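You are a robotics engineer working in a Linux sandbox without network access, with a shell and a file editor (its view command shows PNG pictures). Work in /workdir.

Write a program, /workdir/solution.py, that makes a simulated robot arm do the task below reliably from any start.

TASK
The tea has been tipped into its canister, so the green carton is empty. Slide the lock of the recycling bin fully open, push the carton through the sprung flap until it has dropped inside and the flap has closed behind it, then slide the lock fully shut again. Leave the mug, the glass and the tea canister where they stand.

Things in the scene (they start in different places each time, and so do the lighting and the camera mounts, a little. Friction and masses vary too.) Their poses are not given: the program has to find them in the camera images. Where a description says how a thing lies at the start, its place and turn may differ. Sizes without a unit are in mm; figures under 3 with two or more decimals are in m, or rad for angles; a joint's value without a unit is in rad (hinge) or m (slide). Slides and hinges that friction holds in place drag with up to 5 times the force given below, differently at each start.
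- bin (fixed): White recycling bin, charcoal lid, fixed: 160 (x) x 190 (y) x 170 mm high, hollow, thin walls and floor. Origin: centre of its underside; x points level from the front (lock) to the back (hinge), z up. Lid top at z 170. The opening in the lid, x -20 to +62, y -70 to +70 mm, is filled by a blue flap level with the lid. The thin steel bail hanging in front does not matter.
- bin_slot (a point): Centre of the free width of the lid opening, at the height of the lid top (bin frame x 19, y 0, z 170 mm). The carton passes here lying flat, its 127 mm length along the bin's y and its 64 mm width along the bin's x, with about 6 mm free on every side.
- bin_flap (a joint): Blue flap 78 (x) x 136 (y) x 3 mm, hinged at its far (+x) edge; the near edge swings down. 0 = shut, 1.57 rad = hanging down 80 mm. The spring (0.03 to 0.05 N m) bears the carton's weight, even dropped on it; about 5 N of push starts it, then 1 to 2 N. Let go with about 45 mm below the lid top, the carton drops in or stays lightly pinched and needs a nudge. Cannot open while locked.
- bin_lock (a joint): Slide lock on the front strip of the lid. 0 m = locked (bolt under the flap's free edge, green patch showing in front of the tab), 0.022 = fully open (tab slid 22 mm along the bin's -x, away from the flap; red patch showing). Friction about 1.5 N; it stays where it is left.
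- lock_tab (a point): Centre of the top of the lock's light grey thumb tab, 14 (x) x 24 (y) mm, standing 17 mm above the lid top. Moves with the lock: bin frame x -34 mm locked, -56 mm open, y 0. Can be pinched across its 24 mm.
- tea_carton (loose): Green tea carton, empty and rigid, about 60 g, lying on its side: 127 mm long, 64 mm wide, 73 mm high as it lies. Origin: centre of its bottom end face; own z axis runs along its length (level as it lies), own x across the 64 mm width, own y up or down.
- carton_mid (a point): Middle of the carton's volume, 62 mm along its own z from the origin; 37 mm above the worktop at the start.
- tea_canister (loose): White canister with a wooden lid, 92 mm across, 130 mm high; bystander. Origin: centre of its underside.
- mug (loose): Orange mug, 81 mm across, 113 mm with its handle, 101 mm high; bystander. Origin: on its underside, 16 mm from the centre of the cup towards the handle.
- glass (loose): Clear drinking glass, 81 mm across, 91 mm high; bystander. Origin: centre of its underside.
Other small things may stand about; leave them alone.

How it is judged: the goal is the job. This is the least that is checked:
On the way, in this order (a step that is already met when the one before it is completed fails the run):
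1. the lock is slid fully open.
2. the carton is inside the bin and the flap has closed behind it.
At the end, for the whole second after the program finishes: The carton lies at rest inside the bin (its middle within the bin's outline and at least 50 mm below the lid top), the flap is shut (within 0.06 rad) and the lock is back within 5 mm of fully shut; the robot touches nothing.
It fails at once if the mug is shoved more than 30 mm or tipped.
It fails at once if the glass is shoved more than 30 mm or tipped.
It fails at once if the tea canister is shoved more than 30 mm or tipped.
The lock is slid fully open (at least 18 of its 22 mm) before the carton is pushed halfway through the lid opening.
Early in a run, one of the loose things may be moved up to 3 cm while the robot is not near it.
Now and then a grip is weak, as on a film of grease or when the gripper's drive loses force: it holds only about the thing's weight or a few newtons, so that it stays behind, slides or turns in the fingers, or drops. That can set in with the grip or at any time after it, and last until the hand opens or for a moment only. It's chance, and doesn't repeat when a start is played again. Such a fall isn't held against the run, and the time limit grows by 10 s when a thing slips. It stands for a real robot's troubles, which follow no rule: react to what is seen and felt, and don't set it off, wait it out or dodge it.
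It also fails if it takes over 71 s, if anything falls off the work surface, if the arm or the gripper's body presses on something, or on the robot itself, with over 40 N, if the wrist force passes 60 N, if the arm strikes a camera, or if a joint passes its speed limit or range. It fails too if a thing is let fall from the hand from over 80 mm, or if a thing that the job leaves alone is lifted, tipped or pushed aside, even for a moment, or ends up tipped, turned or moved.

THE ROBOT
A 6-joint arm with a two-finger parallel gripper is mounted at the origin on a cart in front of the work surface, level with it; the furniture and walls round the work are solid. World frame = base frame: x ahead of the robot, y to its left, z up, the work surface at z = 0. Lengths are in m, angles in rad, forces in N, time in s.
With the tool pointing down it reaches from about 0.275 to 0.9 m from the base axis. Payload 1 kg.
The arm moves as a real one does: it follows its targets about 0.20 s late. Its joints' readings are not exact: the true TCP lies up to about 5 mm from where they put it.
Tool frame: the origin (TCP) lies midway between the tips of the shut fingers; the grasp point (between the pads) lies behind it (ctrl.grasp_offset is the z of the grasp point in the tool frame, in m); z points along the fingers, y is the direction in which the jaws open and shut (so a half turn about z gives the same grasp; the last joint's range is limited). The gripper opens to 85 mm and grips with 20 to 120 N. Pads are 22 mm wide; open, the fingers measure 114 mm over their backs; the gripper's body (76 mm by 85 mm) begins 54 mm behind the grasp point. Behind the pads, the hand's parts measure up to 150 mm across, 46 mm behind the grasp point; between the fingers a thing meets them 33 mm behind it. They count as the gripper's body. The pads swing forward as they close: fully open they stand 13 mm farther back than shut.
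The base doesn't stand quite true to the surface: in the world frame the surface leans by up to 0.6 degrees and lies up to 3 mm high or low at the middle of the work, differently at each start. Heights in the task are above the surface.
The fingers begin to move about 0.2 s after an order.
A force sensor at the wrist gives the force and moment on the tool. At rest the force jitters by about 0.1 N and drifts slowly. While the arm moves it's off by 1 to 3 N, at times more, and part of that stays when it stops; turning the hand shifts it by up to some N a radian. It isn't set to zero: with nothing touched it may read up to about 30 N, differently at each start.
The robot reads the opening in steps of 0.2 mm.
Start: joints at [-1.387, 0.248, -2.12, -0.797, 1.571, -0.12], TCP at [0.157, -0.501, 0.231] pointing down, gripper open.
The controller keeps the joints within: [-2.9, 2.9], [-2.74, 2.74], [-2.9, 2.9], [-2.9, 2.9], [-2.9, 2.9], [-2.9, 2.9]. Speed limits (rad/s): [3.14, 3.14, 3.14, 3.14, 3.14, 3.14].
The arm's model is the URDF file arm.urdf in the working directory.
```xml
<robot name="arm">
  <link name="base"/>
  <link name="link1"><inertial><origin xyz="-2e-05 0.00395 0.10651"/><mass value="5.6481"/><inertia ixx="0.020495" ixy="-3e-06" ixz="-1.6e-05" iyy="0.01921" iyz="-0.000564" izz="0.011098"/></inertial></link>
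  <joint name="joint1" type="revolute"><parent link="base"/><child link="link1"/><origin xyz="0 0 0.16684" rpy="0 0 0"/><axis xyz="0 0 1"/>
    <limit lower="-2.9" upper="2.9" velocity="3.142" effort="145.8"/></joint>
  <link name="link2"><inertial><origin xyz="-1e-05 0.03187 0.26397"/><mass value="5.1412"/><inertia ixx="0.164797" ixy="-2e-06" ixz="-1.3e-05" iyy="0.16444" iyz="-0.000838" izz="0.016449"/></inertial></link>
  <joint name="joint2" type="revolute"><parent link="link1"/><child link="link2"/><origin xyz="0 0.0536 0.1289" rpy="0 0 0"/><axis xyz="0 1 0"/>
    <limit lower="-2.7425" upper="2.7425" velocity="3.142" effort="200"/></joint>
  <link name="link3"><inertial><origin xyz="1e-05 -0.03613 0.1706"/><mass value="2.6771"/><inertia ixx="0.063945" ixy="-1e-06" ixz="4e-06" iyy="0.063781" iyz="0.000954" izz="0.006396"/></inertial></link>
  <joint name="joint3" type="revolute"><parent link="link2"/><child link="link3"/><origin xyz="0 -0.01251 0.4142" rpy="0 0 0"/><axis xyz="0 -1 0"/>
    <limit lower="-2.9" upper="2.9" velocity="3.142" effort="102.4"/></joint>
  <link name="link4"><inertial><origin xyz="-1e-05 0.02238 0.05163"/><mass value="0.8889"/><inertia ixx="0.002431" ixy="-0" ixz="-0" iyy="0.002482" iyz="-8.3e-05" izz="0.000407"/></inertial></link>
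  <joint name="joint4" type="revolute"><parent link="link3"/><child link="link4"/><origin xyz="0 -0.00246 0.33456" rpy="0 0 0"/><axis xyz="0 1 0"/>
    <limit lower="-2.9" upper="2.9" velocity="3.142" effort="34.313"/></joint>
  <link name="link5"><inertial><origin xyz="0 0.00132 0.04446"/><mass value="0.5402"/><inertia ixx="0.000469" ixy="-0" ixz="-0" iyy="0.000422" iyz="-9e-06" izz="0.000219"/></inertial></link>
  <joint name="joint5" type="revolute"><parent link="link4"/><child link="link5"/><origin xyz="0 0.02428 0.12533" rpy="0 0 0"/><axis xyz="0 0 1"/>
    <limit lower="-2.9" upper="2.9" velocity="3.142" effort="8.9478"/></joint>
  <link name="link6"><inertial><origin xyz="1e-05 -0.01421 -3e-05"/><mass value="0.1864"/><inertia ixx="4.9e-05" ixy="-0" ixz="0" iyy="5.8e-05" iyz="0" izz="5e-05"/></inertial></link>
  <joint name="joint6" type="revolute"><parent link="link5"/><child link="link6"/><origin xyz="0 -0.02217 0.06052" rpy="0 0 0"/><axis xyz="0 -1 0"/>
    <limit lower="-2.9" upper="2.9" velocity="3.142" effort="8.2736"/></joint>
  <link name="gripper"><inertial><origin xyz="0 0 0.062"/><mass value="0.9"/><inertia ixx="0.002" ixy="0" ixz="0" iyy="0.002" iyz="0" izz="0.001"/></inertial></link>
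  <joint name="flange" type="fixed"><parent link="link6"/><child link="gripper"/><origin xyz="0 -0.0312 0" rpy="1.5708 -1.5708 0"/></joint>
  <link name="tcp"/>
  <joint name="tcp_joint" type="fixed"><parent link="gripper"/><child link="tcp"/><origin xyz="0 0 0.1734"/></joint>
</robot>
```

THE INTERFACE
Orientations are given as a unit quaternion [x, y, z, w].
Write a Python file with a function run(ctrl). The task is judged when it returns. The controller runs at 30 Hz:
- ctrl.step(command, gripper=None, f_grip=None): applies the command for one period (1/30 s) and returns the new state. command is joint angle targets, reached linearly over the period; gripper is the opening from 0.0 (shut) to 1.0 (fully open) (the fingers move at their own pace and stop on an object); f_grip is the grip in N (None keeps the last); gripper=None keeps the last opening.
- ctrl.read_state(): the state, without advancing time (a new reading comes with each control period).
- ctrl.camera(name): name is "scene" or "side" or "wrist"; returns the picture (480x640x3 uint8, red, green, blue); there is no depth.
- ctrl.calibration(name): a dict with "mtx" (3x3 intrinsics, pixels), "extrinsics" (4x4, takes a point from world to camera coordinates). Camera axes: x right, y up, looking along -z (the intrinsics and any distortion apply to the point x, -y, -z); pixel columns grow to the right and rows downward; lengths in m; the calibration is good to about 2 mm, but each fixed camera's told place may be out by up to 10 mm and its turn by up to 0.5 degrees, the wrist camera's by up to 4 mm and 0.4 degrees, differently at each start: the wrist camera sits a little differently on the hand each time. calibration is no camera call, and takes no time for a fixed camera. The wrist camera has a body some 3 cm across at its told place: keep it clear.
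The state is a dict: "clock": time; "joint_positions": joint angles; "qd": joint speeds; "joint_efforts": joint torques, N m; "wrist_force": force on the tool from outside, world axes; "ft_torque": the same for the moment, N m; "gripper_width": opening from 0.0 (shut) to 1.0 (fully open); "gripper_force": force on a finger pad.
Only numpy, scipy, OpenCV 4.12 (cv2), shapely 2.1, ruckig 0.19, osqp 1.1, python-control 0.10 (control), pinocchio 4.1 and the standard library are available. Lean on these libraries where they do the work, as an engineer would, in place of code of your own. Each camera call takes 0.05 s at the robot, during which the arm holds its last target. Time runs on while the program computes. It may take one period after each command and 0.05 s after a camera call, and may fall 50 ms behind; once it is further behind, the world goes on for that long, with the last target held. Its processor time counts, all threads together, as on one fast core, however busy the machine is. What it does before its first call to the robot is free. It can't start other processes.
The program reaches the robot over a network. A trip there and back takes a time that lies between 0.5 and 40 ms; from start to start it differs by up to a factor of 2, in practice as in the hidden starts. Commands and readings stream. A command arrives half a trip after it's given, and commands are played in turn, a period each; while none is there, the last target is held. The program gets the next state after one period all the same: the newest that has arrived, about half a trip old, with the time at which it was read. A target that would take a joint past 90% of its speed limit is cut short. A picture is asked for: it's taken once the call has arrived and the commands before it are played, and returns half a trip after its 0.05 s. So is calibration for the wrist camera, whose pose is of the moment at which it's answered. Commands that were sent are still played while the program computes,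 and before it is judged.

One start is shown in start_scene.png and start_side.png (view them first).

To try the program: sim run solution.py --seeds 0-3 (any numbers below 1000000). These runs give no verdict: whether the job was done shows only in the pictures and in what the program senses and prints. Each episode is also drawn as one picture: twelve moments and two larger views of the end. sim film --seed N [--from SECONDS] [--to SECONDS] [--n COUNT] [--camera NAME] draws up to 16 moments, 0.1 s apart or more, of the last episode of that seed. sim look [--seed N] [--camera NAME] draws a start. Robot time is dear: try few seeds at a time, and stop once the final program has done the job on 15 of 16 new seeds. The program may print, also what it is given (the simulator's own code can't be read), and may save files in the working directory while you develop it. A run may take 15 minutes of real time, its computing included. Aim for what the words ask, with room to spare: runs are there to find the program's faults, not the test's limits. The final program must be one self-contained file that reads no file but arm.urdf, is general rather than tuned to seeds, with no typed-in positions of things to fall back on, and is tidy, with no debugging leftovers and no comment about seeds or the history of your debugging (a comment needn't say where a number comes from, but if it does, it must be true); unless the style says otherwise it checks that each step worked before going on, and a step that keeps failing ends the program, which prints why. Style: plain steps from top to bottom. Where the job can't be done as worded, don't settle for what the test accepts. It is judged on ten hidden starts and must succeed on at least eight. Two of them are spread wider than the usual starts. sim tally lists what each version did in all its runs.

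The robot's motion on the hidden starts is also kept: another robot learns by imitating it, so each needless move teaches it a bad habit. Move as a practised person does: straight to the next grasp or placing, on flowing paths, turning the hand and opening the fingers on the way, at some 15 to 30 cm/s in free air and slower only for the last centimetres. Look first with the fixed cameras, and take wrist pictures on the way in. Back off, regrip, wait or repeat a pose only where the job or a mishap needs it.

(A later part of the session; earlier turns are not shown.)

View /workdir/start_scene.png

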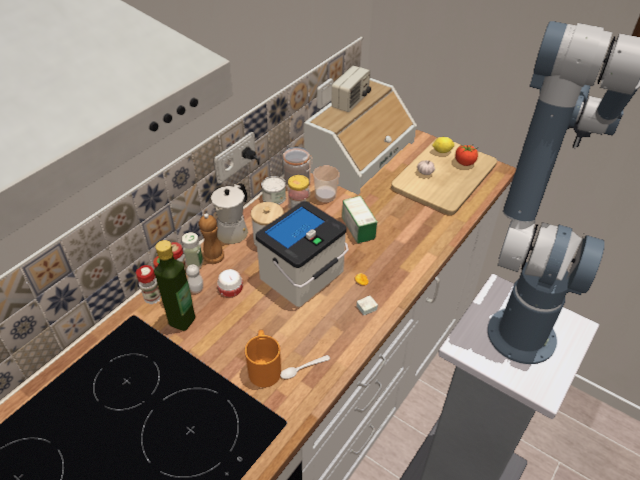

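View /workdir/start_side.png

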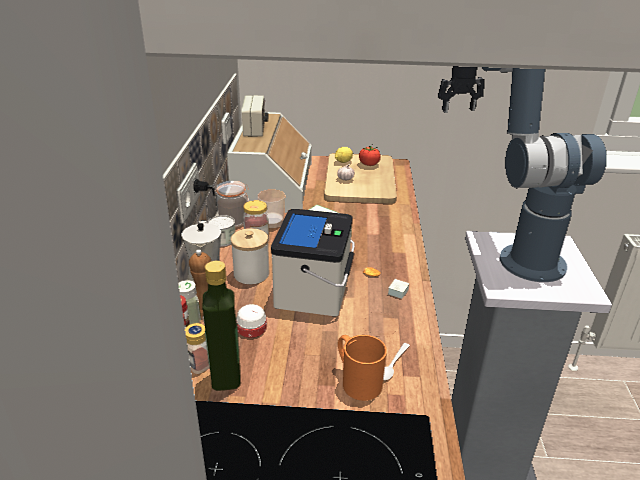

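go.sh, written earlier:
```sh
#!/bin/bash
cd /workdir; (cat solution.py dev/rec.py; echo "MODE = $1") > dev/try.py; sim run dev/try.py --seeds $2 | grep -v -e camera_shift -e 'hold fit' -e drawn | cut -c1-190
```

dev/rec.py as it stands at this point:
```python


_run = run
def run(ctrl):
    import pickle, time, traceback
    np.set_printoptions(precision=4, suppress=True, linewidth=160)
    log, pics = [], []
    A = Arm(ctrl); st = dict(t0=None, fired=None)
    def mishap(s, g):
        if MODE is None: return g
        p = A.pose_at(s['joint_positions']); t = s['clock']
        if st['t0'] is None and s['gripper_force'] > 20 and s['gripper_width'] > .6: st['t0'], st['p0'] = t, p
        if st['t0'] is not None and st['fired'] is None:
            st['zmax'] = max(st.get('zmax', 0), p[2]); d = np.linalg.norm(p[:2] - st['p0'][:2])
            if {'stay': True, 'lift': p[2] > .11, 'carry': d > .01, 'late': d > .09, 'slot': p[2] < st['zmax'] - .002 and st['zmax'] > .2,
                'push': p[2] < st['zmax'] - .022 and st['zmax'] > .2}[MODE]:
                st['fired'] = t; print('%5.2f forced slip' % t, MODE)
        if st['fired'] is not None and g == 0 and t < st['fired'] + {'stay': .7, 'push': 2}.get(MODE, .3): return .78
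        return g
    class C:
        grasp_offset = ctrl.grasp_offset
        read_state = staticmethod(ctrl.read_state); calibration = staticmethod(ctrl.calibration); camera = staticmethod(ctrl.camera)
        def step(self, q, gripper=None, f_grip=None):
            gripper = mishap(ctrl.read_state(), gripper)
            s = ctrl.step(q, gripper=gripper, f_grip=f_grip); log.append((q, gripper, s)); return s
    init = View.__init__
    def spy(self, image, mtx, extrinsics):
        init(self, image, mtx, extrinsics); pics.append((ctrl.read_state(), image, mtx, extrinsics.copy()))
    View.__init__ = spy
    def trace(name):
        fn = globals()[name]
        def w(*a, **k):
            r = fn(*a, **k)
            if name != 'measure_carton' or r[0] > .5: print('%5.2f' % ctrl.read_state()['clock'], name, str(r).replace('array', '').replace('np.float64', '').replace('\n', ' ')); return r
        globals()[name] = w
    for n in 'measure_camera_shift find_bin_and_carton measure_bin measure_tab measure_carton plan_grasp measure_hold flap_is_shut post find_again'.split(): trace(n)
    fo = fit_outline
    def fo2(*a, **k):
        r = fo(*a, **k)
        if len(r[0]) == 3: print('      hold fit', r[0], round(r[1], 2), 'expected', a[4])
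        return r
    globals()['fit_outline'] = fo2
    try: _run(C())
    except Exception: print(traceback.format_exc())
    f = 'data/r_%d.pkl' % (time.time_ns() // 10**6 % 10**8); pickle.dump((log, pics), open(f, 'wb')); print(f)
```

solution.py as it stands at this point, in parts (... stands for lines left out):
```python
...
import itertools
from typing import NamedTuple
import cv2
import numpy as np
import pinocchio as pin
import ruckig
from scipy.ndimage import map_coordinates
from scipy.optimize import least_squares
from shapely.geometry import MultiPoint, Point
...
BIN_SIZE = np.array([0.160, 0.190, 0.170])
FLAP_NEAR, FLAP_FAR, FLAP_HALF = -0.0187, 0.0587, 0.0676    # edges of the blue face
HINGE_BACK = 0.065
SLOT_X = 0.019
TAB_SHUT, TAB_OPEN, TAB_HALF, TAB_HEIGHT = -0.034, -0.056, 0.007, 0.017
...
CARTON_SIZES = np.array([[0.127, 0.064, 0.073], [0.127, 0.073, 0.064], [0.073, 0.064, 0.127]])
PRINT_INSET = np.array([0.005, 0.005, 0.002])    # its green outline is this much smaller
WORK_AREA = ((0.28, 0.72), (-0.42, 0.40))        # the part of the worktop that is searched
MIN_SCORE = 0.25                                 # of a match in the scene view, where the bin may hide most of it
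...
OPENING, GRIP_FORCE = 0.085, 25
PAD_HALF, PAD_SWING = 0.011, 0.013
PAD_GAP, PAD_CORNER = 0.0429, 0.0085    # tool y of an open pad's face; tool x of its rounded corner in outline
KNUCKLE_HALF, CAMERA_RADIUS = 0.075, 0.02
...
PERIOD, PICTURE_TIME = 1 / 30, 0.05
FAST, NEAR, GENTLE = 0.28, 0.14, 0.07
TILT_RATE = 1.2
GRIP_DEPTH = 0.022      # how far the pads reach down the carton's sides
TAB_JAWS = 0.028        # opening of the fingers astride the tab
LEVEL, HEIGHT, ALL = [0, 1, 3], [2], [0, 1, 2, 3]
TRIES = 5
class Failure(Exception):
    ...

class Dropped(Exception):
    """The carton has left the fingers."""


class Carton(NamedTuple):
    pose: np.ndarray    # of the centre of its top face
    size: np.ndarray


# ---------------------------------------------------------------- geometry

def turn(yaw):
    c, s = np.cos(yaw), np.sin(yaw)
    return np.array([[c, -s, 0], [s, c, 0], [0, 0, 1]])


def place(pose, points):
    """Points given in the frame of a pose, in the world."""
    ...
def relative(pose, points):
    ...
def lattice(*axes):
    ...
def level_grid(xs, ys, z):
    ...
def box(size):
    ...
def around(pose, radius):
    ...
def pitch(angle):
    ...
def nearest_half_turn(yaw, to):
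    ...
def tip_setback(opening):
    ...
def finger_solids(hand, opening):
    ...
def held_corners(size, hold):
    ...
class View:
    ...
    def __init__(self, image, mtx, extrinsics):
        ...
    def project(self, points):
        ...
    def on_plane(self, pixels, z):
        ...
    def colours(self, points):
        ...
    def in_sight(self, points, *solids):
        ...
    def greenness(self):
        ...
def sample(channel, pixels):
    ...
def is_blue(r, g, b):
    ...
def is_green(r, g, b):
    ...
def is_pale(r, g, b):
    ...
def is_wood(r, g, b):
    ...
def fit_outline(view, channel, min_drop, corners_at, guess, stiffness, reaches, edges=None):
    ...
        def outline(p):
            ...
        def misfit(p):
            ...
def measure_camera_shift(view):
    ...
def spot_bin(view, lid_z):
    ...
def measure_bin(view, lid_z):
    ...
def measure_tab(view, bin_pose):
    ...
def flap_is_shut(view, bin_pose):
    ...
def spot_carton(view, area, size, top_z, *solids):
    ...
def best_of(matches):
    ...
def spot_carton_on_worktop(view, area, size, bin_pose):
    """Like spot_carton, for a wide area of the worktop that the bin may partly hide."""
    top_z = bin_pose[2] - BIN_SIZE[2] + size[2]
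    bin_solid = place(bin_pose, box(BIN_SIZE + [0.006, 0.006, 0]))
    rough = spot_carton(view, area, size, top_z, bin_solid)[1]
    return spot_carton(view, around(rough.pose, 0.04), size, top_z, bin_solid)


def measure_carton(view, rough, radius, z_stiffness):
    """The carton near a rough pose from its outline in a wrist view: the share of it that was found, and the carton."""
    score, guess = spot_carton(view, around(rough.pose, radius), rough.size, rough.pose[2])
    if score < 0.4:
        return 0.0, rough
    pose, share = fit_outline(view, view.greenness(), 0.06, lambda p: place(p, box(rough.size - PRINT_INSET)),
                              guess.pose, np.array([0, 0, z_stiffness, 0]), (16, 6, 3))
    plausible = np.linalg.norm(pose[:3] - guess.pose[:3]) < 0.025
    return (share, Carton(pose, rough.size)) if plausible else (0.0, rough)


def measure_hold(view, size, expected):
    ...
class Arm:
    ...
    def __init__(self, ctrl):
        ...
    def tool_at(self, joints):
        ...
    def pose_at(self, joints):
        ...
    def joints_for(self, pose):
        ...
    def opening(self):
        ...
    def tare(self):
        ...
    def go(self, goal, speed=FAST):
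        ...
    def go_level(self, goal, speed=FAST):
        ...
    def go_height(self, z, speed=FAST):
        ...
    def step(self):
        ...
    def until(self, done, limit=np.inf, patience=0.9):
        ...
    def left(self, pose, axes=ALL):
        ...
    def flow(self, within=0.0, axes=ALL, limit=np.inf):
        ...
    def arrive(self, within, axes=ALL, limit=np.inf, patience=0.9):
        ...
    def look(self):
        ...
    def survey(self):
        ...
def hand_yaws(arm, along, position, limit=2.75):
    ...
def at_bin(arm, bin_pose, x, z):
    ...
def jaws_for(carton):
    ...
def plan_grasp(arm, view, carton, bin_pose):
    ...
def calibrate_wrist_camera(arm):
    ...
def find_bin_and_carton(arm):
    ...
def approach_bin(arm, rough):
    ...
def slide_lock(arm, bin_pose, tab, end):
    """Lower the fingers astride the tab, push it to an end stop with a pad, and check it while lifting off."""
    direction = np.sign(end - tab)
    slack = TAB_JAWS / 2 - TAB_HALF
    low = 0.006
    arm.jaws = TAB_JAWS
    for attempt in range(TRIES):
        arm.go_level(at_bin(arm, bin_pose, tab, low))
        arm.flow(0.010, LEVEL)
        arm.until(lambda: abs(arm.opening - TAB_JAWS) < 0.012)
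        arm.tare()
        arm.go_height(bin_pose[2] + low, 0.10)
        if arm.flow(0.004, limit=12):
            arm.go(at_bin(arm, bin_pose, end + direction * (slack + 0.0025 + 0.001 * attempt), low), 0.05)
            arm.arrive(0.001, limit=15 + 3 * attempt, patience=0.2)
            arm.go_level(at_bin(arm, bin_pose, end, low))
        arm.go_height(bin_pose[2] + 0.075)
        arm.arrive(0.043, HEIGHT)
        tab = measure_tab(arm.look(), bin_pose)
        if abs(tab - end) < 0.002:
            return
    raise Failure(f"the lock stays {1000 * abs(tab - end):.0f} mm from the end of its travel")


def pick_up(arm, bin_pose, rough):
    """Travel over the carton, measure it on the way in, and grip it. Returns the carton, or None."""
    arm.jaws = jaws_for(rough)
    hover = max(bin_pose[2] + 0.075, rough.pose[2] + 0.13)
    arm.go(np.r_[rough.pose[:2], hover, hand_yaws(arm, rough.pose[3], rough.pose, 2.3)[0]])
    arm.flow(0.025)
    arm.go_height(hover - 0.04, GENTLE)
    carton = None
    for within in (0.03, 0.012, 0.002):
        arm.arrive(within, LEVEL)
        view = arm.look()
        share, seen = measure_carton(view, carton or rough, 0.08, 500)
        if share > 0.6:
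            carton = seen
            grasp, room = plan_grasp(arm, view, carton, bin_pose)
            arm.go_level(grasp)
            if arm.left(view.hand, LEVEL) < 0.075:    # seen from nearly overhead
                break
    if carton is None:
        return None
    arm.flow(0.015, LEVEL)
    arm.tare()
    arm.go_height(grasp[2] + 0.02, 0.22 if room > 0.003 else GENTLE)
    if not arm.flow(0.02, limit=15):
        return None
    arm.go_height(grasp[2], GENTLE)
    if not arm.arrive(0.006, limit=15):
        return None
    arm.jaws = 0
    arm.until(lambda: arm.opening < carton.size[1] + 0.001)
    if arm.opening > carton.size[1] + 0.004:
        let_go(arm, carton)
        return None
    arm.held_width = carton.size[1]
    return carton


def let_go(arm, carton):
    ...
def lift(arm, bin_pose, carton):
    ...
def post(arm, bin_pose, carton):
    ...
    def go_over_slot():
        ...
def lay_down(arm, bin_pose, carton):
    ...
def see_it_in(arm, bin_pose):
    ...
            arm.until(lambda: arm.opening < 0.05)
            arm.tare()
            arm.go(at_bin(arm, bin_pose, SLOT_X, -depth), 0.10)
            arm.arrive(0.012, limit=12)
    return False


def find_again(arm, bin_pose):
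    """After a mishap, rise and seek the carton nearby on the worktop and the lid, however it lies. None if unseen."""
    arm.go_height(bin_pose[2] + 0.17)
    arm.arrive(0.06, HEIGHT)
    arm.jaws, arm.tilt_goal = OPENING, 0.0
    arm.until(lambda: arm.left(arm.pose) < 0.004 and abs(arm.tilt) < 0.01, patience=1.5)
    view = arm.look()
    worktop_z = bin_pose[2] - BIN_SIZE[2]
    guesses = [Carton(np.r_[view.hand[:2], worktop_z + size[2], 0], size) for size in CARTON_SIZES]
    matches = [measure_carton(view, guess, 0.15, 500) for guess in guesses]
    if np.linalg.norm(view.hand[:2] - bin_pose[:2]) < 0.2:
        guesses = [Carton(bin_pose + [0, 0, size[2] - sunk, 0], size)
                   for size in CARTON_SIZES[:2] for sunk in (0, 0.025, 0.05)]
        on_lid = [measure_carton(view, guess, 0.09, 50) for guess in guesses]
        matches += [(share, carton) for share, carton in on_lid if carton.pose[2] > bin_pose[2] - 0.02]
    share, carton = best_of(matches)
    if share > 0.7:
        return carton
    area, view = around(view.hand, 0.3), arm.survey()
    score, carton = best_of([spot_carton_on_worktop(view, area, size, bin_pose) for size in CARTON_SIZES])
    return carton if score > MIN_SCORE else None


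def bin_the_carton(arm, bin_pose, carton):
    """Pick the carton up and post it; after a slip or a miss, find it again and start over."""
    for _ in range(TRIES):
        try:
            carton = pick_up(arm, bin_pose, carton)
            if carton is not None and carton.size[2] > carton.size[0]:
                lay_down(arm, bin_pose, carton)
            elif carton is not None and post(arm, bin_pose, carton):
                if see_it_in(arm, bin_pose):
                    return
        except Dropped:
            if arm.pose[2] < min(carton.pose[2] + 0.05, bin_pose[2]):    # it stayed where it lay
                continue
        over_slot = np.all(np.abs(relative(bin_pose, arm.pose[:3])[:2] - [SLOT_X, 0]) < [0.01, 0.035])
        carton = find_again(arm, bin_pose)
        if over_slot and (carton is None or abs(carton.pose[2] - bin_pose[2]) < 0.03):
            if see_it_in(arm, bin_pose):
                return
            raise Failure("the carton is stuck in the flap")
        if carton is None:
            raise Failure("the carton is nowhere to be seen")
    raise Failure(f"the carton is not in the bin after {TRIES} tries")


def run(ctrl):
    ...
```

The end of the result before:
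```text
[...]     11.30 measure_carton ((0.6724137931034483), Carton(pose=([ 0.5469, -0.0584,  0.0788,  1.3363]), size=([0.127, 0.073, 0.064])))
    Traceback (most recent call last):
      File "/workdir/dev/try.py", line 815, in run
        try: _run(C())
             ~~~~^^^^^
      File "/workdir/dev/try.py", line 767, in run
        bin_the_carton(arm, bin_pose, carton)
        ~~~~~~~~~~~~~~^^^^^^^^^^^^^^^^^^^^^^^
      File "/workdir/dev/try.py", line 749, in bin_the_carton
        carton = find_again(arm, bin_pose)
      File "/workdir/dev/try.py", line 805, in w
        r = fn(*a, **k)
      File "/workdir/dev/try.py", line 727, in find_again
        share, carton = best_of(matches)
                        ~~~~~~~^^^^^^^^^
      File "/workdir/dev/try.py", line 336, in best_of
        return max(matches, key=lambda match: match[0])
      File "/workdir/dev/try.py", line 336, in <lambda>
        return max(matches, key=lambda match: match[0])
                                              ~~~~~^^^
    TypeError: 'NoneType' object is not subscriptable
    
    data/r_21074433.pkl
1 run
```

```bash
cd /workdir; python3 - <<'E'
s=open('dev/rec.py').read()
s=s.replace("' ')); return r","' '))\n            return r")
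open('dev/rec.py','w').write(s)
s=open('solution.py').read()
def rep(a,b):
    global s
    assert s.count(a)==1,a
    s=s.replace(a,b)
rep('''def pick_up(arm, bin_pose, rough):
    """Travel over the carton, measure it on the way in, and grip it. Returns the carton, or None."""''','''def pick_up(arm, bin_pose, rough, sizes):
    """Travel over the carton, measure which of the sizes it shows and where, and grip it. Returns it, or None."""''')
rep('''        share, seen = measure_carton(view, carton or rough, 0.08, 500)
        if share > 0.6:
            carton = seen
''','''        share, seen = best_of([measure_carton(view, (carton or rough).resting_as(size), 0.08, 500) for size in sizes])
        if share > 0.6:
            carton, arm.jaws = seen, jaws_for(seen)
''')
rep('''    size: np.ndarray
''','''    size: np.ndarray

    def resting_as(self, size):
        """The carton in the same spot on another of its faces."""
        return Carton(self.pose + [0, 0, size[2] - self.size[2], 0], size)
''')
rep('''    for _ in range(TRIES):
        try:
            carton = pick_up(arm, bin_pose, carton)''','''    for attempt in range(TRIES):
        try:
            carton = pick_up(arm, bin_pose, carton, CARTON_SIZES if attempt else CARTON_SIZES[:1])''')
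rep("min(carton.pose[2] + 0.05, bin_pose[2]):    # it stayed where it lay","min(carton.pose[2] + 0.09, bin_pose[2]):    # it stayed about where it lay")
open('solution.py','w').write(s)
E
dev/go.sh "'stay'" 3; dev/go.sh "'carry'" 4;  dev/go.sh "'late'" 5; dev/go.sh "'lift'" 9
```

```text
seed 3: ran (21.3 s, 0.38 s of it while the program computed)
  peaks (forces smoothed over 0.04 s; joint_speed as a share of its limit): {'wrist_N': 23.05, 'joint_speed': 0.3}
  printed:
     0.16 find_bin_and_carton (([ 0.5309, -0.0178,  0.17  ,  0.0569]), Carton(pose=([0.465 , 0.2   , 0.073 , 1.3963]), size=([0.127, 0.064, 0.073])))
     2.74 measure_bin [ 0.5276 -0.0255  0.1676  0.0441]
     4.93 measure_tab -0.056499999999999995
     6.12 measure_carton ((0.9916666666666667), Carton(pose=([0.489 , 0.1808, 0.0719, 1.321 ]), size=([0.127, 0.064, 0.073])))
     6.12 plan_grasp (([ 0.489 ,  0.1808,  0.044 , -1.8206]), 0.07784765107111374)
     8.05 forced slip stay
    10.10 measure_carton ((1.0), Carton(pose=([0.4901, 0.1802, 0.0742, 1.3133]), size=([0.127, 0.064, 0.073])))
    10.36 find_again Carton(pose=([0.4901, 0.1802, 0.0742, 1.3133]), size=([0.127, 0.064, 0.073]))
    10.94 measure_carton ((1.0), Carton(pose=([0.4901, 0.1802, 0.0739, 1.3138]), size=([0.127, 0.064, 0.073])))
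    11.02 measure_carton ((0.55), Carton(pose=([0.4894, 0.1816, 0.0683, 1.2524]), size=([0.127, 0.073, 0.064])))
    11.02 plan_grasp (([ 0.4901,  0.1802,  0.046 , -1.8278]), 0.07677419748751012)
    14.51 measure_hold [0.0011 0.0227 0.0076]
    16.06 measure_hold [0.0011 0.0227 0.0082]
    16.32 post True
    17.01 flap_is_shut True
    19.67 measure_tab -0.034499999999999975
    Done: the carton is in the bin, and the bin is locked.
    data/r_21142609.pkl
1 run
seed 4: ran (23.07 s, 0.49 s of it while the program computed)
  peaks (forces smoothed over 0.04 s; joint_speed as a share of its limit): {'wrist_N': 17.52, 'joint_speed': 0.43}
  printed:
     0.17 find_bin_and_carton (([ 0.5117,  0.1338,  0.17  , -0.2793]), Carton(pose=([ 0.48  , -0.19  ,  0.073 ,  0.8727]), size=([0.127, 0.064, 0.073])))
     3.23 measure_bin [ 0.5153  0.1331  0.173  -0.3056]
     5.38 measure_tab -0.056999999999999995
     7.04 measure_carton ((1.0), Carton(pose=([ 0.4957, -0.1958,  0.0795,  0.7677]), size=([0.127, 0.064, 0.073])))
     7.04 plan_grasp (([ 0.4957, -0.1958,  0.0516, -2.3739]), 0.17744470206619556)
     9.88 forced slip carry
    11.50 measure_carton ((0.7884615384615384), Carton(pose=([ 0.4102, -0.0243,  0.0767,  1.5042]), size=([0.127, 0.064, 0.073])))
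    11.55 measure_carton ((0.9814814814814815), Carton(pose=([ 0.4135, -0.0235,  0.072 ,  1.5041]), size=([0.127, 0.073, 0.064])))
    11.55 measure_carton ((0.5666666666666667), Carton(pose=([ 0.4203, -0.0059,  0.1096,  1.5539]), size=([0.073, 0.064, 0.127])))
    11.80 find_again Carton(pose=([ 0.4135, -0.0235,  0.072 ,  1.5041]), size=([0.127, 0.073, 0.064]))
    12.72 measure_carton ((0.8333333333333334), Carton(pose=([ 0.4173, -0.0253,  0.0727,  1.4986]), size=([0.127, 0.064, 0.073])))
    12.80 measure_carton ((1.0), Carton(pose=([ 0.4131, -0.0247,  0.0719,  1.5052]), size=([0.127, 0.073, 0.064])))
    12.80 measure_carton ((0.675), Carton(pose=([ 0.4188, -0.0164,  0.1217,  1.5008]), size=([0.073, 0.064, 0.127])))
    12.80 plan_grasp (([ 0.4131, -0.0247,  0.0414, -1.6364]), 0.05377903027760407)
    16.25 measure_hold [0.001  0.0234 0.006 ]
    17.68 measure_hold [0.0008 0.0236 0.0018]
    17.94 post True
    18.66 flap_is_shut True
    21.41 measure_tab -0.034499999999999975
    Done: the carton is in the bin, and the bin is locked.
    data/r_21193947.pkl
1 run
seed 5: ran (22.51 s, 0.51 s of it while the program computed)
  peaks (forces smoothed over 0.04 s; joint_speed as a share of its limit): {'wrist_N': 20.49, 'joint_speed': 0.71}
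  printed:
     0.16 find_bin_and_carton (([0.5327, 0.1615, 0.17  , 0.2801]), Carton(pose=([ 0.45  , -0.095 ,  0.073 ,  0.3491]), size=([0.127, 0.064, 0.073])))
     3.27 measure_bin [0.528  0.1583 0.17   0.259 ]
     5.43 measure_tab -0.056499999999999995
     6.82 measure_carton ((1.0), Carton(pose=([ 0.4197, -0.0844,  0.0722,  0.3059]), size=([0.127, 0.064, 0.073])))
     6.82 plan_grasp (([ 0.4197, -0.0844,  0.0444,  0.3059]), 0.08536364108642197)
    10.28 forced slip late
    10.80 measure_hold None
    12.02 measure_carton ((0.9036144578313253), Carton(pose=([0.4995, 0.0842, 0.2422, 1.0866]), size=([0.127, 0.064, 0.073])))
    12.22 measure_carton ((0.8241758241758241), Carton(pose=([0.5018, 0.0725, 0.1941, 1.0721]), size=([0.127, 0.073, 0.064])))
    12.22 measure_carton ((0.8241758241758241), Carton(pose=([0.5018, 0.0724, 0.194 , 1.0717]), size=([0.127, 0.073, 0.064])))
    12.22 find_again Carton(pose=([0.4995, 0.0842, 0.2422, 1.0866]), size=([0.127, 0.064, 0.073]))
    13.03 measure_carton ((0.9666666666666667), Carton(pose=([0.5   , 0.084 , 0.2439, 1.0885]), size=([0.127, 0.064, 0.073])))
    13.20 plan_grasp (([0.5   , 0.084 , 0.216 , 1.0885]), inf)
    15.68 measure_hold [-0.0006  0.0252 -0.005 ]
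    17.24 measure_hold [-0.0007  0.028  -0.0076]
    17.51 post True
    18.19 flap_is_shut True
    20.88 measure_tab -0.033499999999999974
    Done: the carton is in the bin, and the bin is locked.
    data/r_21257768.pkl
1 run
seed 9: ran (22.76 s, 0.18 s of it while the program computed)
  peaks (forces smoothed over 0.04 s; joint_speed as a share of its limit): {'wrist_N': 12.72, 'joint_speed': 0.32}
  printed:
     0.16 find_bin_and_carton (([ 0.4931,  0.2245,  0.17  , -0.1658]), Carton(pose=([ 0.57  , -0.03  ,  0.073 ,  1.9199]), size=([0.127, 0.064, 0.073])))
     3.44 measure_bin [ 0.503   0.2108  0.1683 -0.1787]
     5.83 measure_tab -0.056499999999999995
     7.32 measure_carton ((1.0), Carton(pose=([ 0.5972, -0.041 ,  0.0751,  1.9443]), size=([0.127, 0.064, 0.073])))
     7.32 plan_grasp (([ 0.5972, -0.041 ,  0.0472, -1.1972]), 0.13105947468330945)
     9.72 forced slip lift
    11.30 measure_carton ((0.8070175438596491), Carton(pose=([ 0.5529, -0.0602,  0.075 ,  1.3179]), size=([0.127, 0.064, 0.073])))
    11.30 measure_carton ((0.6724137931034483), Carton(pose=([ 0.5469, -0.0584,  0.0788,  1.3363]), size=([0.127, 0.073, 0.064])))
    11.35 find_again Carton(pose=([ 0.5529, -0.0602,  0.075 ,  1.3179]), size=([0.127, 0.064, 0.073]))
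    12.17 measure_carton ((1.0), Carton(pose=([ 0.5537, -0.0616,  0.0748,  1.3254]), size=([0.127, 0.064, 0.073])))
    12.25 measure_carton ((0.6875), Carton(pose=([ 0.5509, -0.061 ,  0.0749,  1.3449]), size=([0.127, 0.073, 0.064])))
    12.25 plan_grasp (([ 0.5537, -0.0616,  0.0469, -1.8162]), 0.14439471383898184)
    15.88 measure_hold [-0.0011  0.0222 -0.0385]
    17.43 measure_hold [-0.001   0.0223 -0.0385]
    17.69 post True
    18.38 flap_is_shut True
    21.12 measure_tab -0.034499999999999975
    Done: the carton is in the bin, and the bin is locked.
    data/r_21317632.pkl
1 run
```

```bash
cd /workdir; python3 - <<'E'
s=open('dev/rec.py').read()
s=s.replace("'push': p[2] < st['zmax'] - .022","'edge': abs(relative(st['bin'], p[:3])[1]) < .165 and p[2] > .2, 'push': p[2] < st['zmax'] - .008")
s=s.replace("            r = fn(*a, **k)\n","            r = fn(*a, **k)\n            if name == 'measure_bin': st['bin'] = r\n").replace("post find_again","post lay_down find_again").replace("r[0] > .5","r[0] > .7")
open('dev/rec.py','w').write(s)
E
dev/go.sh "'edge'" 2,16,19; dev/go.sh "'push'" 8,12
```

```text
seed 2: stopped at 15.07 s: the arm or the gripper's body pressed on something with over 40 N (gripper body on tea_carton_c0) (15.07 s, 0.62 s of it while the program computed)
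  peaks (forces smoothed over 0.04 s; joint_speed as a share of its limit): {'wrist_N': 17.18, 'joint_speed': 0.34}
  printed:
     0.16 find_bin_and_carton (([ 0.4799,  0.2094,  0.17  , -0.2971]), Carton(pose=([ 0.45  , -0.07  ,  0.073 ,  1.5708]), size=([0.127, 0.064, 0.073])))
     3.41 measure_bin [ 0.4923  0.1847  0.1697 -0.3049]
     5.92 measure_tab -0.056499999999999995
     7.41 measure_carton ((1.0), Carton(pose=([ 0.4765, -0.0969,  0.0742,  1.596 ]), size=([0.127, 0.064, 0.073])))
     7.46 plan_grasp (([ 0.4765, -0.0969,  0.0463, -1.5456]), 0.150275906698211)
    10.69 forced slip edge
    11.14 measure_hold None
    12.59 measure_carton ((1.0), Carton(pose=([0.5045, 0.1068, 0.2074, 1.4681]), size=([0.127, 0.073, 0.064])))
    12.59 find_again Carton(pose=([0.5045, 0.1068, 0.2074, 1.4681]), size=([0.127, 0.073, 0.064]))
    13.62 plan_grasp (([ 0.5043,  0.1142,  0.1801, -1.6676]), inf)
seed 16: stopped at 15.24 s: the arm or the gripper's body pressed on something with over 40 N (gripper body on tea_carton_c0) (15.24 s, 0.45 s of it while the program computed)
  peaks (forces smoothed over 0.04 s; joint_speed as a share of its limit): {'wrist_N': 18.42, 'joint_speed': 0.28}
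  printed:
     0.23 find_bin_and_carton (([0.5054, 0.2232, 0.17  , 0.2064]), Carton(pose=([ 0.52  , -0.1   ,  0.073 ,  1.3963]), size=([0.127, 0.064, 0.073])))
     3.52 measure_bin [0.5123 0.2058 0.1723 0.1925]
     5.83 measure_tab -0.055999999999999994
     7.39 measure_carton ((1.0), Carton(pose=([ 0.5221, -0.1433,  0.0796,  1.3814]), size=([0.127, 0.064, 0.073])))
     7.39 plan_grasp (([ 0.5221, -0.1433,  0.0517, -1.7602]), 0.21248887318191387)
    11.12 forced slip edge
    11.57 measure_hold None
    12.82 measure_carton ((0.8181818181818182), Carton(pose=([0.5207, 0.1289, 0.2417, 1.6293]), size=([0.127, 0.064, 0.073])))
    12.82 measure_carton ((0.8181818181818182), Carton(pose=([0.5207, 0.129 , 0.2416, 1.6288]), size=([0.127, 0.064, 0.073])))
    12.97 measure_carton ((0.8625), Carton(pose=([0.5135, 0.1374, 0.2054, 1.6285]), size=([0.127, 0.073, 0.064])))
    12.97 measure_carton ((0.8625), Carton(pose=([0.5134, 0.1374, 0.2053, 1.6284]), size=([0.127, 0.073, 0.064])))
    12.97 find_again Carton(pose=([0.5135, 0.1374, 0.2054, 1.6285]), size=([0.127, 0.073, 0.064]))
    13.70 measure_carton ((0.75), Carton(pose=([0.5201, 0.1231, 0.2125, 1.6498]), size=([0.127, 0.073, 0.064])))
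    13.70 plan_grasp (([ 0.5201,  0.1231,  0.182 , -1.4918]), inf)
seed 19: ran (24.71 s, 1.2 s of it while the program computed)
  peaks (forces smoothed over 0.04 s; joint_speed as a share of its limit): {'wrist_N': 25.87, 'joint_speed': 0.42}
  printed:
     0.23 find_bin_and_carton (([ 0.5245, -0.0801,  0.17  , -0.306 ]), Carton(pose=([0.505 , 0.29  , 0.073 , 0.8727]), size=([0.127, 0.064, 0.073])))
     2.64 measure_bin [ 0.5336 -0.0964  0.1708 -0.3335]
     5.03 measure_tab -0.056999999999999995
     7.08 measure_carton ((0.9625), Carton(pose=([0.539 , 0.2938, 0.0782, 0.973 ]), size=([0.127, 0.064, 0.073])))
     7.08 plan_grasp (([0.539 , 0.2938, 0.0503, 0.973 ]), 0.24244003213361623)
    10.98 forced slip edge
    11.47 measure_hold None
    12.78 measure_carton ((0.8983050847457628), Carton(pose=([ 0.5452, -0.0266,  0.2089,  1.1558]), size=([0.127, 0.073, 0.064])))
    12.78 find_again Carton(pose=([ 0.5452, -0.0266,  0.2089,  1.1558]), size=([0.127, 0.073, 0.064]))
    14.89 measure_carton ((0.975), Carton(pose=([ 0.5497, -0.0171,  0.2448,  1.1555]), size=([0.127, 0.064, 0.073])))
    15.09 find_again Carton(pose=([ 0.5497, -0.0171,  0.2448,  1.1555]), size=([0.127, 0.064, 0.073]))
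    15.38 measure_carton ((0.9833333333333333), Carton(pose=([ 0.5497, -0.017 ,  0.2445,  1.1547]), size=([0.127, 0.064, 0.073])))
    15.50 plan_grasp (([ 0.5497, -0.017 ,  0.2166,  1.1547]), inf)
    17.88 measure_hold [-0.001   0.0249 -0.0071]
    19.47 measure_hold [-0.001   0.0249 -0.0058]
    19.73 post True
    20.43 flap_is_shut True
    23.07 measure_tab -0.034499999999999975
    Done: the carton is in the bin, and the bin is locked.
    data/r_21406429.pkl
3 run
seed 8: ran (24.67 s, 0.57 s of it while the program computed)
  peaks (forces smoothed over 0.04 s; joint_speed as a share of its limit): {'wrist_N': 17.81, 'joint_speed': 0.33}
  printed:
     0.16 find_bin_and_carton (([ 0.5304,  0.216 ,  0.17  , -0.0708]), Carton(pose=([ 0.445 , -0.205 ,  0.073 ,  1.2217]), size=([0.127, 0.064, 0.073])))
     3.48 measure_bin [ 0.5197  0.2215  0.1693 -0.0934]
     5.77 measure_tab -0.056499999999999995
     7.72 measure_carton ((1.0), Carton(pose=([ 0.4449, -0.1925,  0.0752,  1.1063]), size=([0.127, 0.064, 0.073])))
     7.77 plan_grasp (([ 0.4449, -0.1925,  0.0473, -2.0353]), 0.2849383177497197)
    11.96 measure_hold [-0.0005  0.023  -0.032 ]
    12.46 forced slip push
    13.54 measure_hold [-0.0008  0.048  -0.033 ]
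    13.81 post False
    15.20 measure_carton ((0.7916666666666666), Carton(pose=([0.5327, 0.2197, 0.2445, 1.4564]), size=([0.127, 0.064, 0.073])))
    15.32 measure_carton ((0.725), Carton(pose=([0.5288, 0.2246, 0.2372, 1.4718]), size=([0.127, 0.073, 0.064])))
    15.41 find_again Carton(pose=([0.5327, 0.2197, 0.2445, 1.4564]), size=([0.127, 0.064, 0.073]))
    15.70 measure_carton ((0.8333333333333334), Carton(pose=([0.5326, 0.2196, 0.2448, 1.4553]), size=([0.127, 0.064, 0.073])))
    15.86 plan_grasp (([ 0.5326,  0.2196,  0.2169, -1.6863]), inf)
    17.74 measure_hold [-0.0003  0.0205 -0.0221]
    19.30 measure_hold [-0.0003  0.0208 -0.0235]
    19.57 post True
    20.25 flap_is_shut True
    23.00 measure_tab -0.034499999999999975
    Done: the carton is in the bin, and the bin is locked.
    data/r_21488456.pkl
seed 12: ran (19.68 s, 0.12 s of it while the program computed)
  peaks (forces smoothed over 0.04 s; joint_speed as a share of its limit): {'wrist_N': 19.88, 'joint_speed': 0.32}
  printed:
     0.11 find_bin_and_carton (([ 0.4977, -0.1535,  0.17  ,  0.2701]), Carton(pose=([0.51 , 0.075, 0.073, 2.618]), size=([0.127, 0.064, 0.073])))
     2.23 measure_bin [ 0.4971 -0.1478  0.1722  0.2679]
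     4.38 measure_tab -0.056999999999999995
     5.70 measure_carton ((1.0), Carton(pose=([0.4963, 0.0882, 0.0759, 2.6348]), size=([0.127, 0.064, 0.073])))
     5.70 plan_grasp (([ 0.4963,  0.0882,  0.048 , -0.5068]), 0.0716087230787946)
     8.56 measure_carton ((1.0), Carton(pose=([0.4946, 0.0893, 0.0777, 2.6189]), size=([0.127, 0.064, 0.073])))
     8.68 plan_grasp (([ 0.4946,  0.0893,  0.0498, -0.5226]), 0.07363872641107454)
     9.11 forced slip push
    12.82 measure_hold [ 0.0005  0.0097 -0.0036]
    14.38 measure_hold [ 0.0005  0.0097 -0.0082]
    14.64 post True
    15.33 flap_is_shut True
    18.05 measure_tab -0.035499999999999976
    Done: the carton is in the bin, and the bin is locked.
    data/r_21475583.pkl
2 run
```

```bash
cd /workdir; sim film --seed 2 --from 10.6 --to 15 --n 12 --camera wrist
```

```text
picture: /workdir/pics/part_0_2.png
```

View /workdir/pics/part_0_2.png

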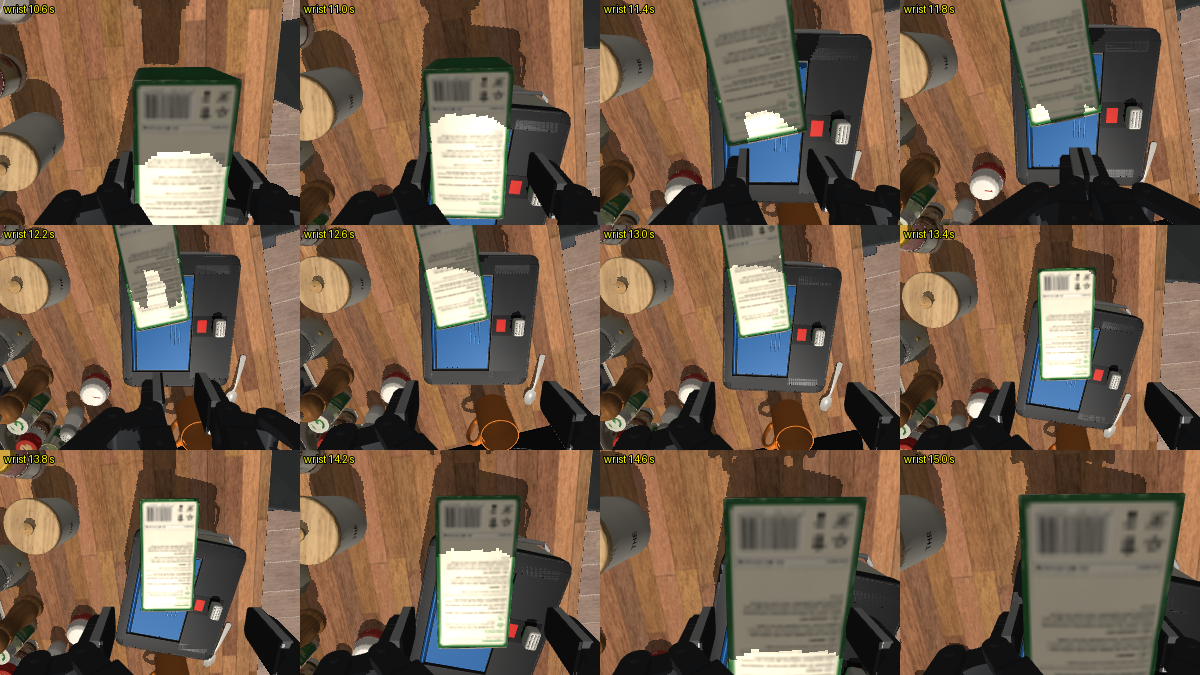

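```bash
cd /workdir; python3 - <<'E'
s=open('solution.py').read()
def rep(a,b):
    global s
    assert s.count(a)==1,a
    s=s.replace(a,b)
def between(a,b,new):
    global s
    i=s.index(a);j=s.index(b,i);s=s[:i]+new+s[j:]
between('def find_again','def bin_the_carton','''def in_slot(bin_pose, carton):
    """Whether the carton is lined up with the opening, as it must be to have sunk into it."""
    x, y, z = relative(bin_pose, carton.pose[:3])
    askew = nearest_half_turn(carton.pose[3] - bin_pose[3] - np.pi / 2, 0)
    return abs(x - SLOT_X) < 0.018 and abs(y) < 0.012 and abs(askew) < 0.2 and z > -0.02


def find_again(arm, bin_pose):
    """After a mishap, rise and seek the carton nearby, on whichever face it rests. None if it is not seen."""
    arm.go_height(bin_pose[2] + 0.20)
    arm.arrive(0.09, HEIGHT)
    arm.jaws, arm.tilt_goal = OPENING, 0.0
    arm.until(lambda: arm.left(arm.pose) < 0.004 and abs(arm.tilt) < 0.01, patience=1.5)
    view = arm.look()
    below_hand = np.r_[view.hand[:2], bin_pose[2] - BIN_SIZE[2], 0]
    matches = [measure_carton(view, Carton(below_hand + [0, 0, size[2], 0], size), 0.15) for size in CARTON_SIZES]
    if np.linalg.norm(view.hand[:2] - bin_pose[:2]) < 0.2:
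        slot = np.r_[place(bin_pose, [SLOT_X, 0, 0]), 0]
        for size in CARTON_SIZES[:2]:
            matches.append(measure_carton(view, Carton(slot + [0, 0, size[2], 0], size), 0.11))
            for top in (0.045, 0.02):
                share, sunk = measure_carton(view, Carton(slot + [0, 0, top, 0], size), 0.02, z_stiffness=50)
                matches.append((share - 0.05 if in_slot(bin_pose, sunk) else 0.0, sunk))
    share, carton = best_of(matches)
    if share > 0.65:
        return carton
    area, view = around(view.hand, 0.3), arm.survey()
    score, carton = best_of([spot_carton_on_worktop(view, area, size, bin_pose) for size in CARTON_SIZES])
    return carton if score > MIN_SCORE else None


''')
rep("def measure_carton(view, rough, radius, z_stiffness):\n    \"\"\"The carton near a rough pose from its outline in a wrist view: the share of it that was found, and the carton.\"\"\"",
"def measure_carton(view, rough, radius, z_stiffness=1000):\n    \"\"\"Fit the carton's outline near a rough pose in a wrist view. Returns the share found, and the carton.\"\"\"")
rep(".resting_as(size), 0.08, 500)",".resting_as(size), 0.08)")
rep("plausible = np.linalg.norm(pose[:3] - guess.pose[:3]) < 0.025","plausible = np.all(np.abs(pose - guess.pose)[:3] < [0.025, 0.025, 0.014])")
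rep("np.array([0, 0, z_stiffness, 0])","np.array([0, 0, z_stiffness, 0])")
rep("abs(carton.pose[2] - bin_pose[2]) < 0.03):","(in_slot(bin_pose, carton) and carton.pose[2] < bin_pose[2] + 0.033)):") if 0 else None
rep('''        if over_slot and (carton is None or abs(carton.pose[2] - bin_pose[2]) < 0.03):
''','''        too_low_to_grip = carton is not None and in_slot(bin_pose, carton) and carton.pose[2] < bin_pose[2] + 0.033
        if too_low_to_grip or (carton is None and over_slot):
''')
open('solution.py','w').write(s)
s=open('dev/rec.py').read()
s=s.replace("< .165 and","< EDGE and")+"\nEDGE = .165\n"
open('dev/rec.py','w').write(s)
E
dev/go.sh "'edge'" 2; dev/go.sh "'edge'; EDGE=.195" 16,19,29
```

```text
seed 2: ran (22.77 s, 0.44 s of it while the program computed)
  peaks (forces smoothed over 0.04 s; joint_speed as a share of its limit): {'wrist_N': 17.18, 'joint_speed': 0.34}
  printed:
     0.16 find_bin_and_carton (([ 0.4799,  0.2094,  0.17  , -0.2971]), Carton(pose=([ 0.45  , -0.07  ,  0.073 ,  1.5708]), size=([0.127, 0.064, 0.073])))
     3.41 measure_bin [ 0.4923  0.1847  0.1697 -0.3049]
     5.92 measure_tab -0.056499999999999995
     7.41 measure_carton ((1.0), Carton(pose=([ 0.4765, -0.0969,  0.0741,  1.5959]), size=([0.127, 0.064, 0.073])))
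     7.41 plan_grasp (([ 0.4765, -0.0969,  0.0462, -1.5457]), 0.150268916498661)
    10.64 forced slip edge
    11.09 measure_hold None
    12.44 measure_carton ((1.0), Carton(pose=([0.5039, 0.0987, 0.2434, 1.4628]), size=([0.127, 0.064, 0.073])))
    12.62 find_again Carton(pose=([0.5039, 0.0987, 0.2434, 1.4628]), size=([0.127, 0.064, 0.073]))
    13.33 measure_carton ((1.0), Carton(pose=([0.5047, 0.0966, 0.2458, 1.4662]), size=([0.127, 0.064, 0.073])))
    13.46 plan_grasp (([ 0.5047,  0.0966,  0.218 , -1.6754]), inf)
    15.81 measure_hold [-0.0003  0.0238  0.0168]
    17.43 measure_hold [-0.0003  0.0239  0.0159]
    17.69 post True
    18.38 flap_is_shut True
    21.13 measure_tab -0.034999999999999976
    Done: the carton is in the bin, and the bin is locked.
    data/r_21599052.pkl
1 run
seed 16: ran (24.67 s, 0.42 s of it while the program computed)
  peaks (forces smoothed over 0.04 s; joint_speed as a share of its limit): {'wrist_N': 18.41, 'joint_speed': 0.62}
  printed:
     0.16 find_bin_and_carton (([0.5054, 0.2232, 0.17  , 0.2064]), Carton(pose=([ 0.52  , -0.1   ,  0.073 ,  1.3963]), size=([0.127, 0.064, 0.073])))
     3.44 measure_bin [0.5123 0.2058 0.1723 0.1927]
     5.76 measure_tab -0.055999999999999994
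     7.32 measure_carton ((1.0), Carton(pose=([ 0.5221, -0.1433,  0.0795,  1.3812]), size=([0.127, 0.064, 0.073])))
     7.32 plan_grasp (([ 0.5221, -0.1433,  0.0516, -1.7604]), 0.21246263006913202)
    10.95 forced slip edge
    11.50 measure_hold None
    12.65 measure_carton ((0.7032967032967034), Carton(pose=([0.4215, 0.065 , 0.0725, 2.9225]), size=([0.127, 0.064, 0.073])))
    12.88 find_again Carton(pose=([0.4215, 0.065 , 0.0725, 2.9225]), size=([0.127, 0.064, 0.073]))
    14.07 measure_carton ((0.7416666666666667), Carton(pose=([0.4252, 0.0706, 0.0722, 2.9313]), size=([0.127, 0.064, 0.073])))
    14.15 measure_carton ((1.0), Carton(pose=([0.4246, 0.0661, 0.0729, 2.9338]), size=([0.127, 0.073, 0.064])))
    14.20 plan_grasp (([ 0.3998,  0.0713,  0.0424, -0.2078]), 0.013149785158368716)
    17.93 measure_hold [0.0234 0.0227 0.0192]
    19.31 measure_hold [0.0234 0.0228 0.0163]
    19.57 post True
    20.29 flap_is_shut True
    23.04 measure_tab -0.033999999999999975
    Done: the carton is in the bin, and the bin is locked.
    data/r_21660126.pkl
seed 19: ran (43.23 s, 1.47 s of it while the program computed)
  peaks (forces smoothed over 0.04 s; joint_speed as a share of its limit): {'wrist_N': 26.19, 'joint_speed': 0.65}
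  printed:
     0.17 find_bin_and_carton (([ 0.5245, -0.08  ,  0.17  , -0.306 ]), Carton(pose=([0.505 , 0.29  , 0.073 , 0.8727]), size=([0.127, 0.064, 0.073])))
     2.58 measure_bin [ 0.5337 -0.0962  0.1704 -0.334 ]
     5.01 measure_tab -0.056999999999999995
     7.06 measure_carton ((0.9625), Carton(pose=([0.539 , 0.2938, 0.0783, 0.9733]), size=([0.127, 0.064, 0.073])))
     7.06 plan_grasp (([0.539 , 0.2938, 0.0504, 0.9733]), 0.2422251070161723)
    10.91 forced slip edge
    11.49 measure_hold None
    12.64 measure_carton ((0.8636363636363636), Carton(pose=([0.4389, 0.0706, 0.0678, 3.0071]), size=([0.127, 0.064, 0.073])))
    12.84 find_again Carton(pose=([0.4389, 0.0706, 0.0678, 3.0071]), size=([0.127, 0.064, 0.073]))
    14.22 plan_grasp (([ 0.4377,  0.0699,  0.0346, -0.1619]), 0.03748449868315584)
    18.41 measure_hold [0.0007 0.0309 0.0294]
    19.62 measure_hold [0.0001 0.0297 0.0012]
    19.89 post False
    21.48 measure_carton ((0.7916666666666666), Carton(pose=([ 0.5565, -0.1025,  0.2136,  1.2509]), size=([0.127, 0.073, 0.064])))
    21.48 find_again Carton(pose=([ 0.5565, -0.1025,  0.2136,  1.2509]), size=([0.127, 0.073, 0.064]))
    21.76 measure_carton ((0.8083333333333333), Carton(pose=([ 0.5567, -0.1026,  0.2132,  1.2505]), size=([0.127, 0.073, 0.064])))
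    21.76 plan_grasp (([ 0.5567, -0.1026,  0.1827,  1.2505]), inf)
    24.41 measure_hold [-0.0012  0.0242 -0.0041]
    25.49 measure_hold [-0.0013  0.024  -0.0046]
    25.76 post False
    27.26 measure_carton ((0.8), Carton(pose=([ 0.5559, -0.1012,  0.2186,  1.2483]), size=([0.127, 0.073, 0.064])))
    27.26 find_again Carton(pose=([ 0.5559, -0.1012,  0.2186,  1.2483]), size=([0.127, 0.073, 0.064]))
    27.39 measure_carton ((0.7916666666666666), Carton(pose=([ 0.556 , -0.1013,  0.2184,  1.2479]), size=([0.127, 0.073, 0.064])))
    27.39 plan_grasp (([ 0.556 , -0.1013,  0.1879,  1.2479]), inf)
    29.41 measure_hold [-0.0019  0.0242 -0.0104]
    30.43 measure_hold [-0.0021  0.0239 -0.008 ]
    30.70 post False
    32.18 measure_carton ((0.8583333333333333), Carton(pose=([ 0.5546, -0.1002,  0.22  ,  1.2504]), size=([0.127, 0.073, 0.064])))
    32.18 find_again Carton(pose=([ 0.5546, -0.1002,  0.22  ,  1.2504]), size=([0.127, 0.073, 0.064]))
    32.32 measure_carton ((0.875), Carton(pose=([ 0.5547, -0.1002,  0.2198,  1.2507]), size=([0.127, 0.073, 0.064])))
    32.32 plan_grasp (([ 0.5547, -0.1002,  0.1893,  1.2507]), inf)
    34.33 measure_hold [-0.0017  0.0247 -0.0094]
    35.73 measure_hold [-0.0017  0.025  -0.0159]
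    35.99 post True
    36.71 flap_is_shut False
    37.12 flap_is_shut False
    38.94 flap_is_shut True
    41.60 measure_tab -0.034499999999999975
    Done: the carton is in the bin, and the bin is locked.
    data/r_21723664.pkl
seed 29: ran (25.18 s, 0.6 s of it while the program computed)
  peaks (forces smoothed over 0.04 s; joint_speed as a share of its limit): {'wrist_N': 18.97, 'joint_speed': 0.62}
  printed:
     0.21 find_bin_and_carton (([ 0.563 ,  0.1574,  0.17  , -0.1593]), Carton(pose=([ 0.505 , -0.19  ,  0.073 ,  0.5236]), size=([0.127, 0.064, 0.073])))
     3.39 measure_bin [ 0.5566  0.1676  0.1702 -0.1762]
     5.75 measure_tab -0.056999999999999995
     7.43 measure_carton ((0.975), Carton(pose=([ 0.4856, -0.1531,  0.0774,  0.5231]), size=([0.127, 0.064, 0.073])))
     7.43 plan_grasp (([ 0.4856, -0.1531,  0.0495, -2.6185]), 0.16915966407716848)
    11.03 forced slip edge
    11.58 measure_hold None
    13.18 find_again Carton(pose=([0.435 , 0.0414, 0.0732, 2.9671]), size=([0.127, 0.064, 0.073]))
    14.50 measure_carton ((0.75), Carton(pose=([0.4333, 0.0445, 0.0704, 2.9043]), size=([0.127, 0.064, 0.073])))
    14.59 measure_carton ((0.9833333333333333), Carton(pose=([0.4323, 0.0402, 0.0699, 2.9056]), size=([0.127, 0.073, 0.064])))
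    14.59 measure_carton ((0.75), Carton(pose=([0.4584, 0.0386, 0.1157, 2.9105]), size=([0.073, 0.064, 0.127])))
    14.64 plan_grasp (([ 0.4159,  0.0442,  0.0394, -0.236 ]), 0.017421824872110626)
    18.46 measure_hold [ 0.0142  0.0239 -0.0126]
    19.88 measure_hold [ 0.0147  0.0243 -0.0037]
    20.14 post True
    20.87 flap_is_shut True
    23.55 measure_tab -0.035499999999999976
    Done: the carton is in the bin, and the bin is locked.
    data/r_21669864.pkl
3 run
```

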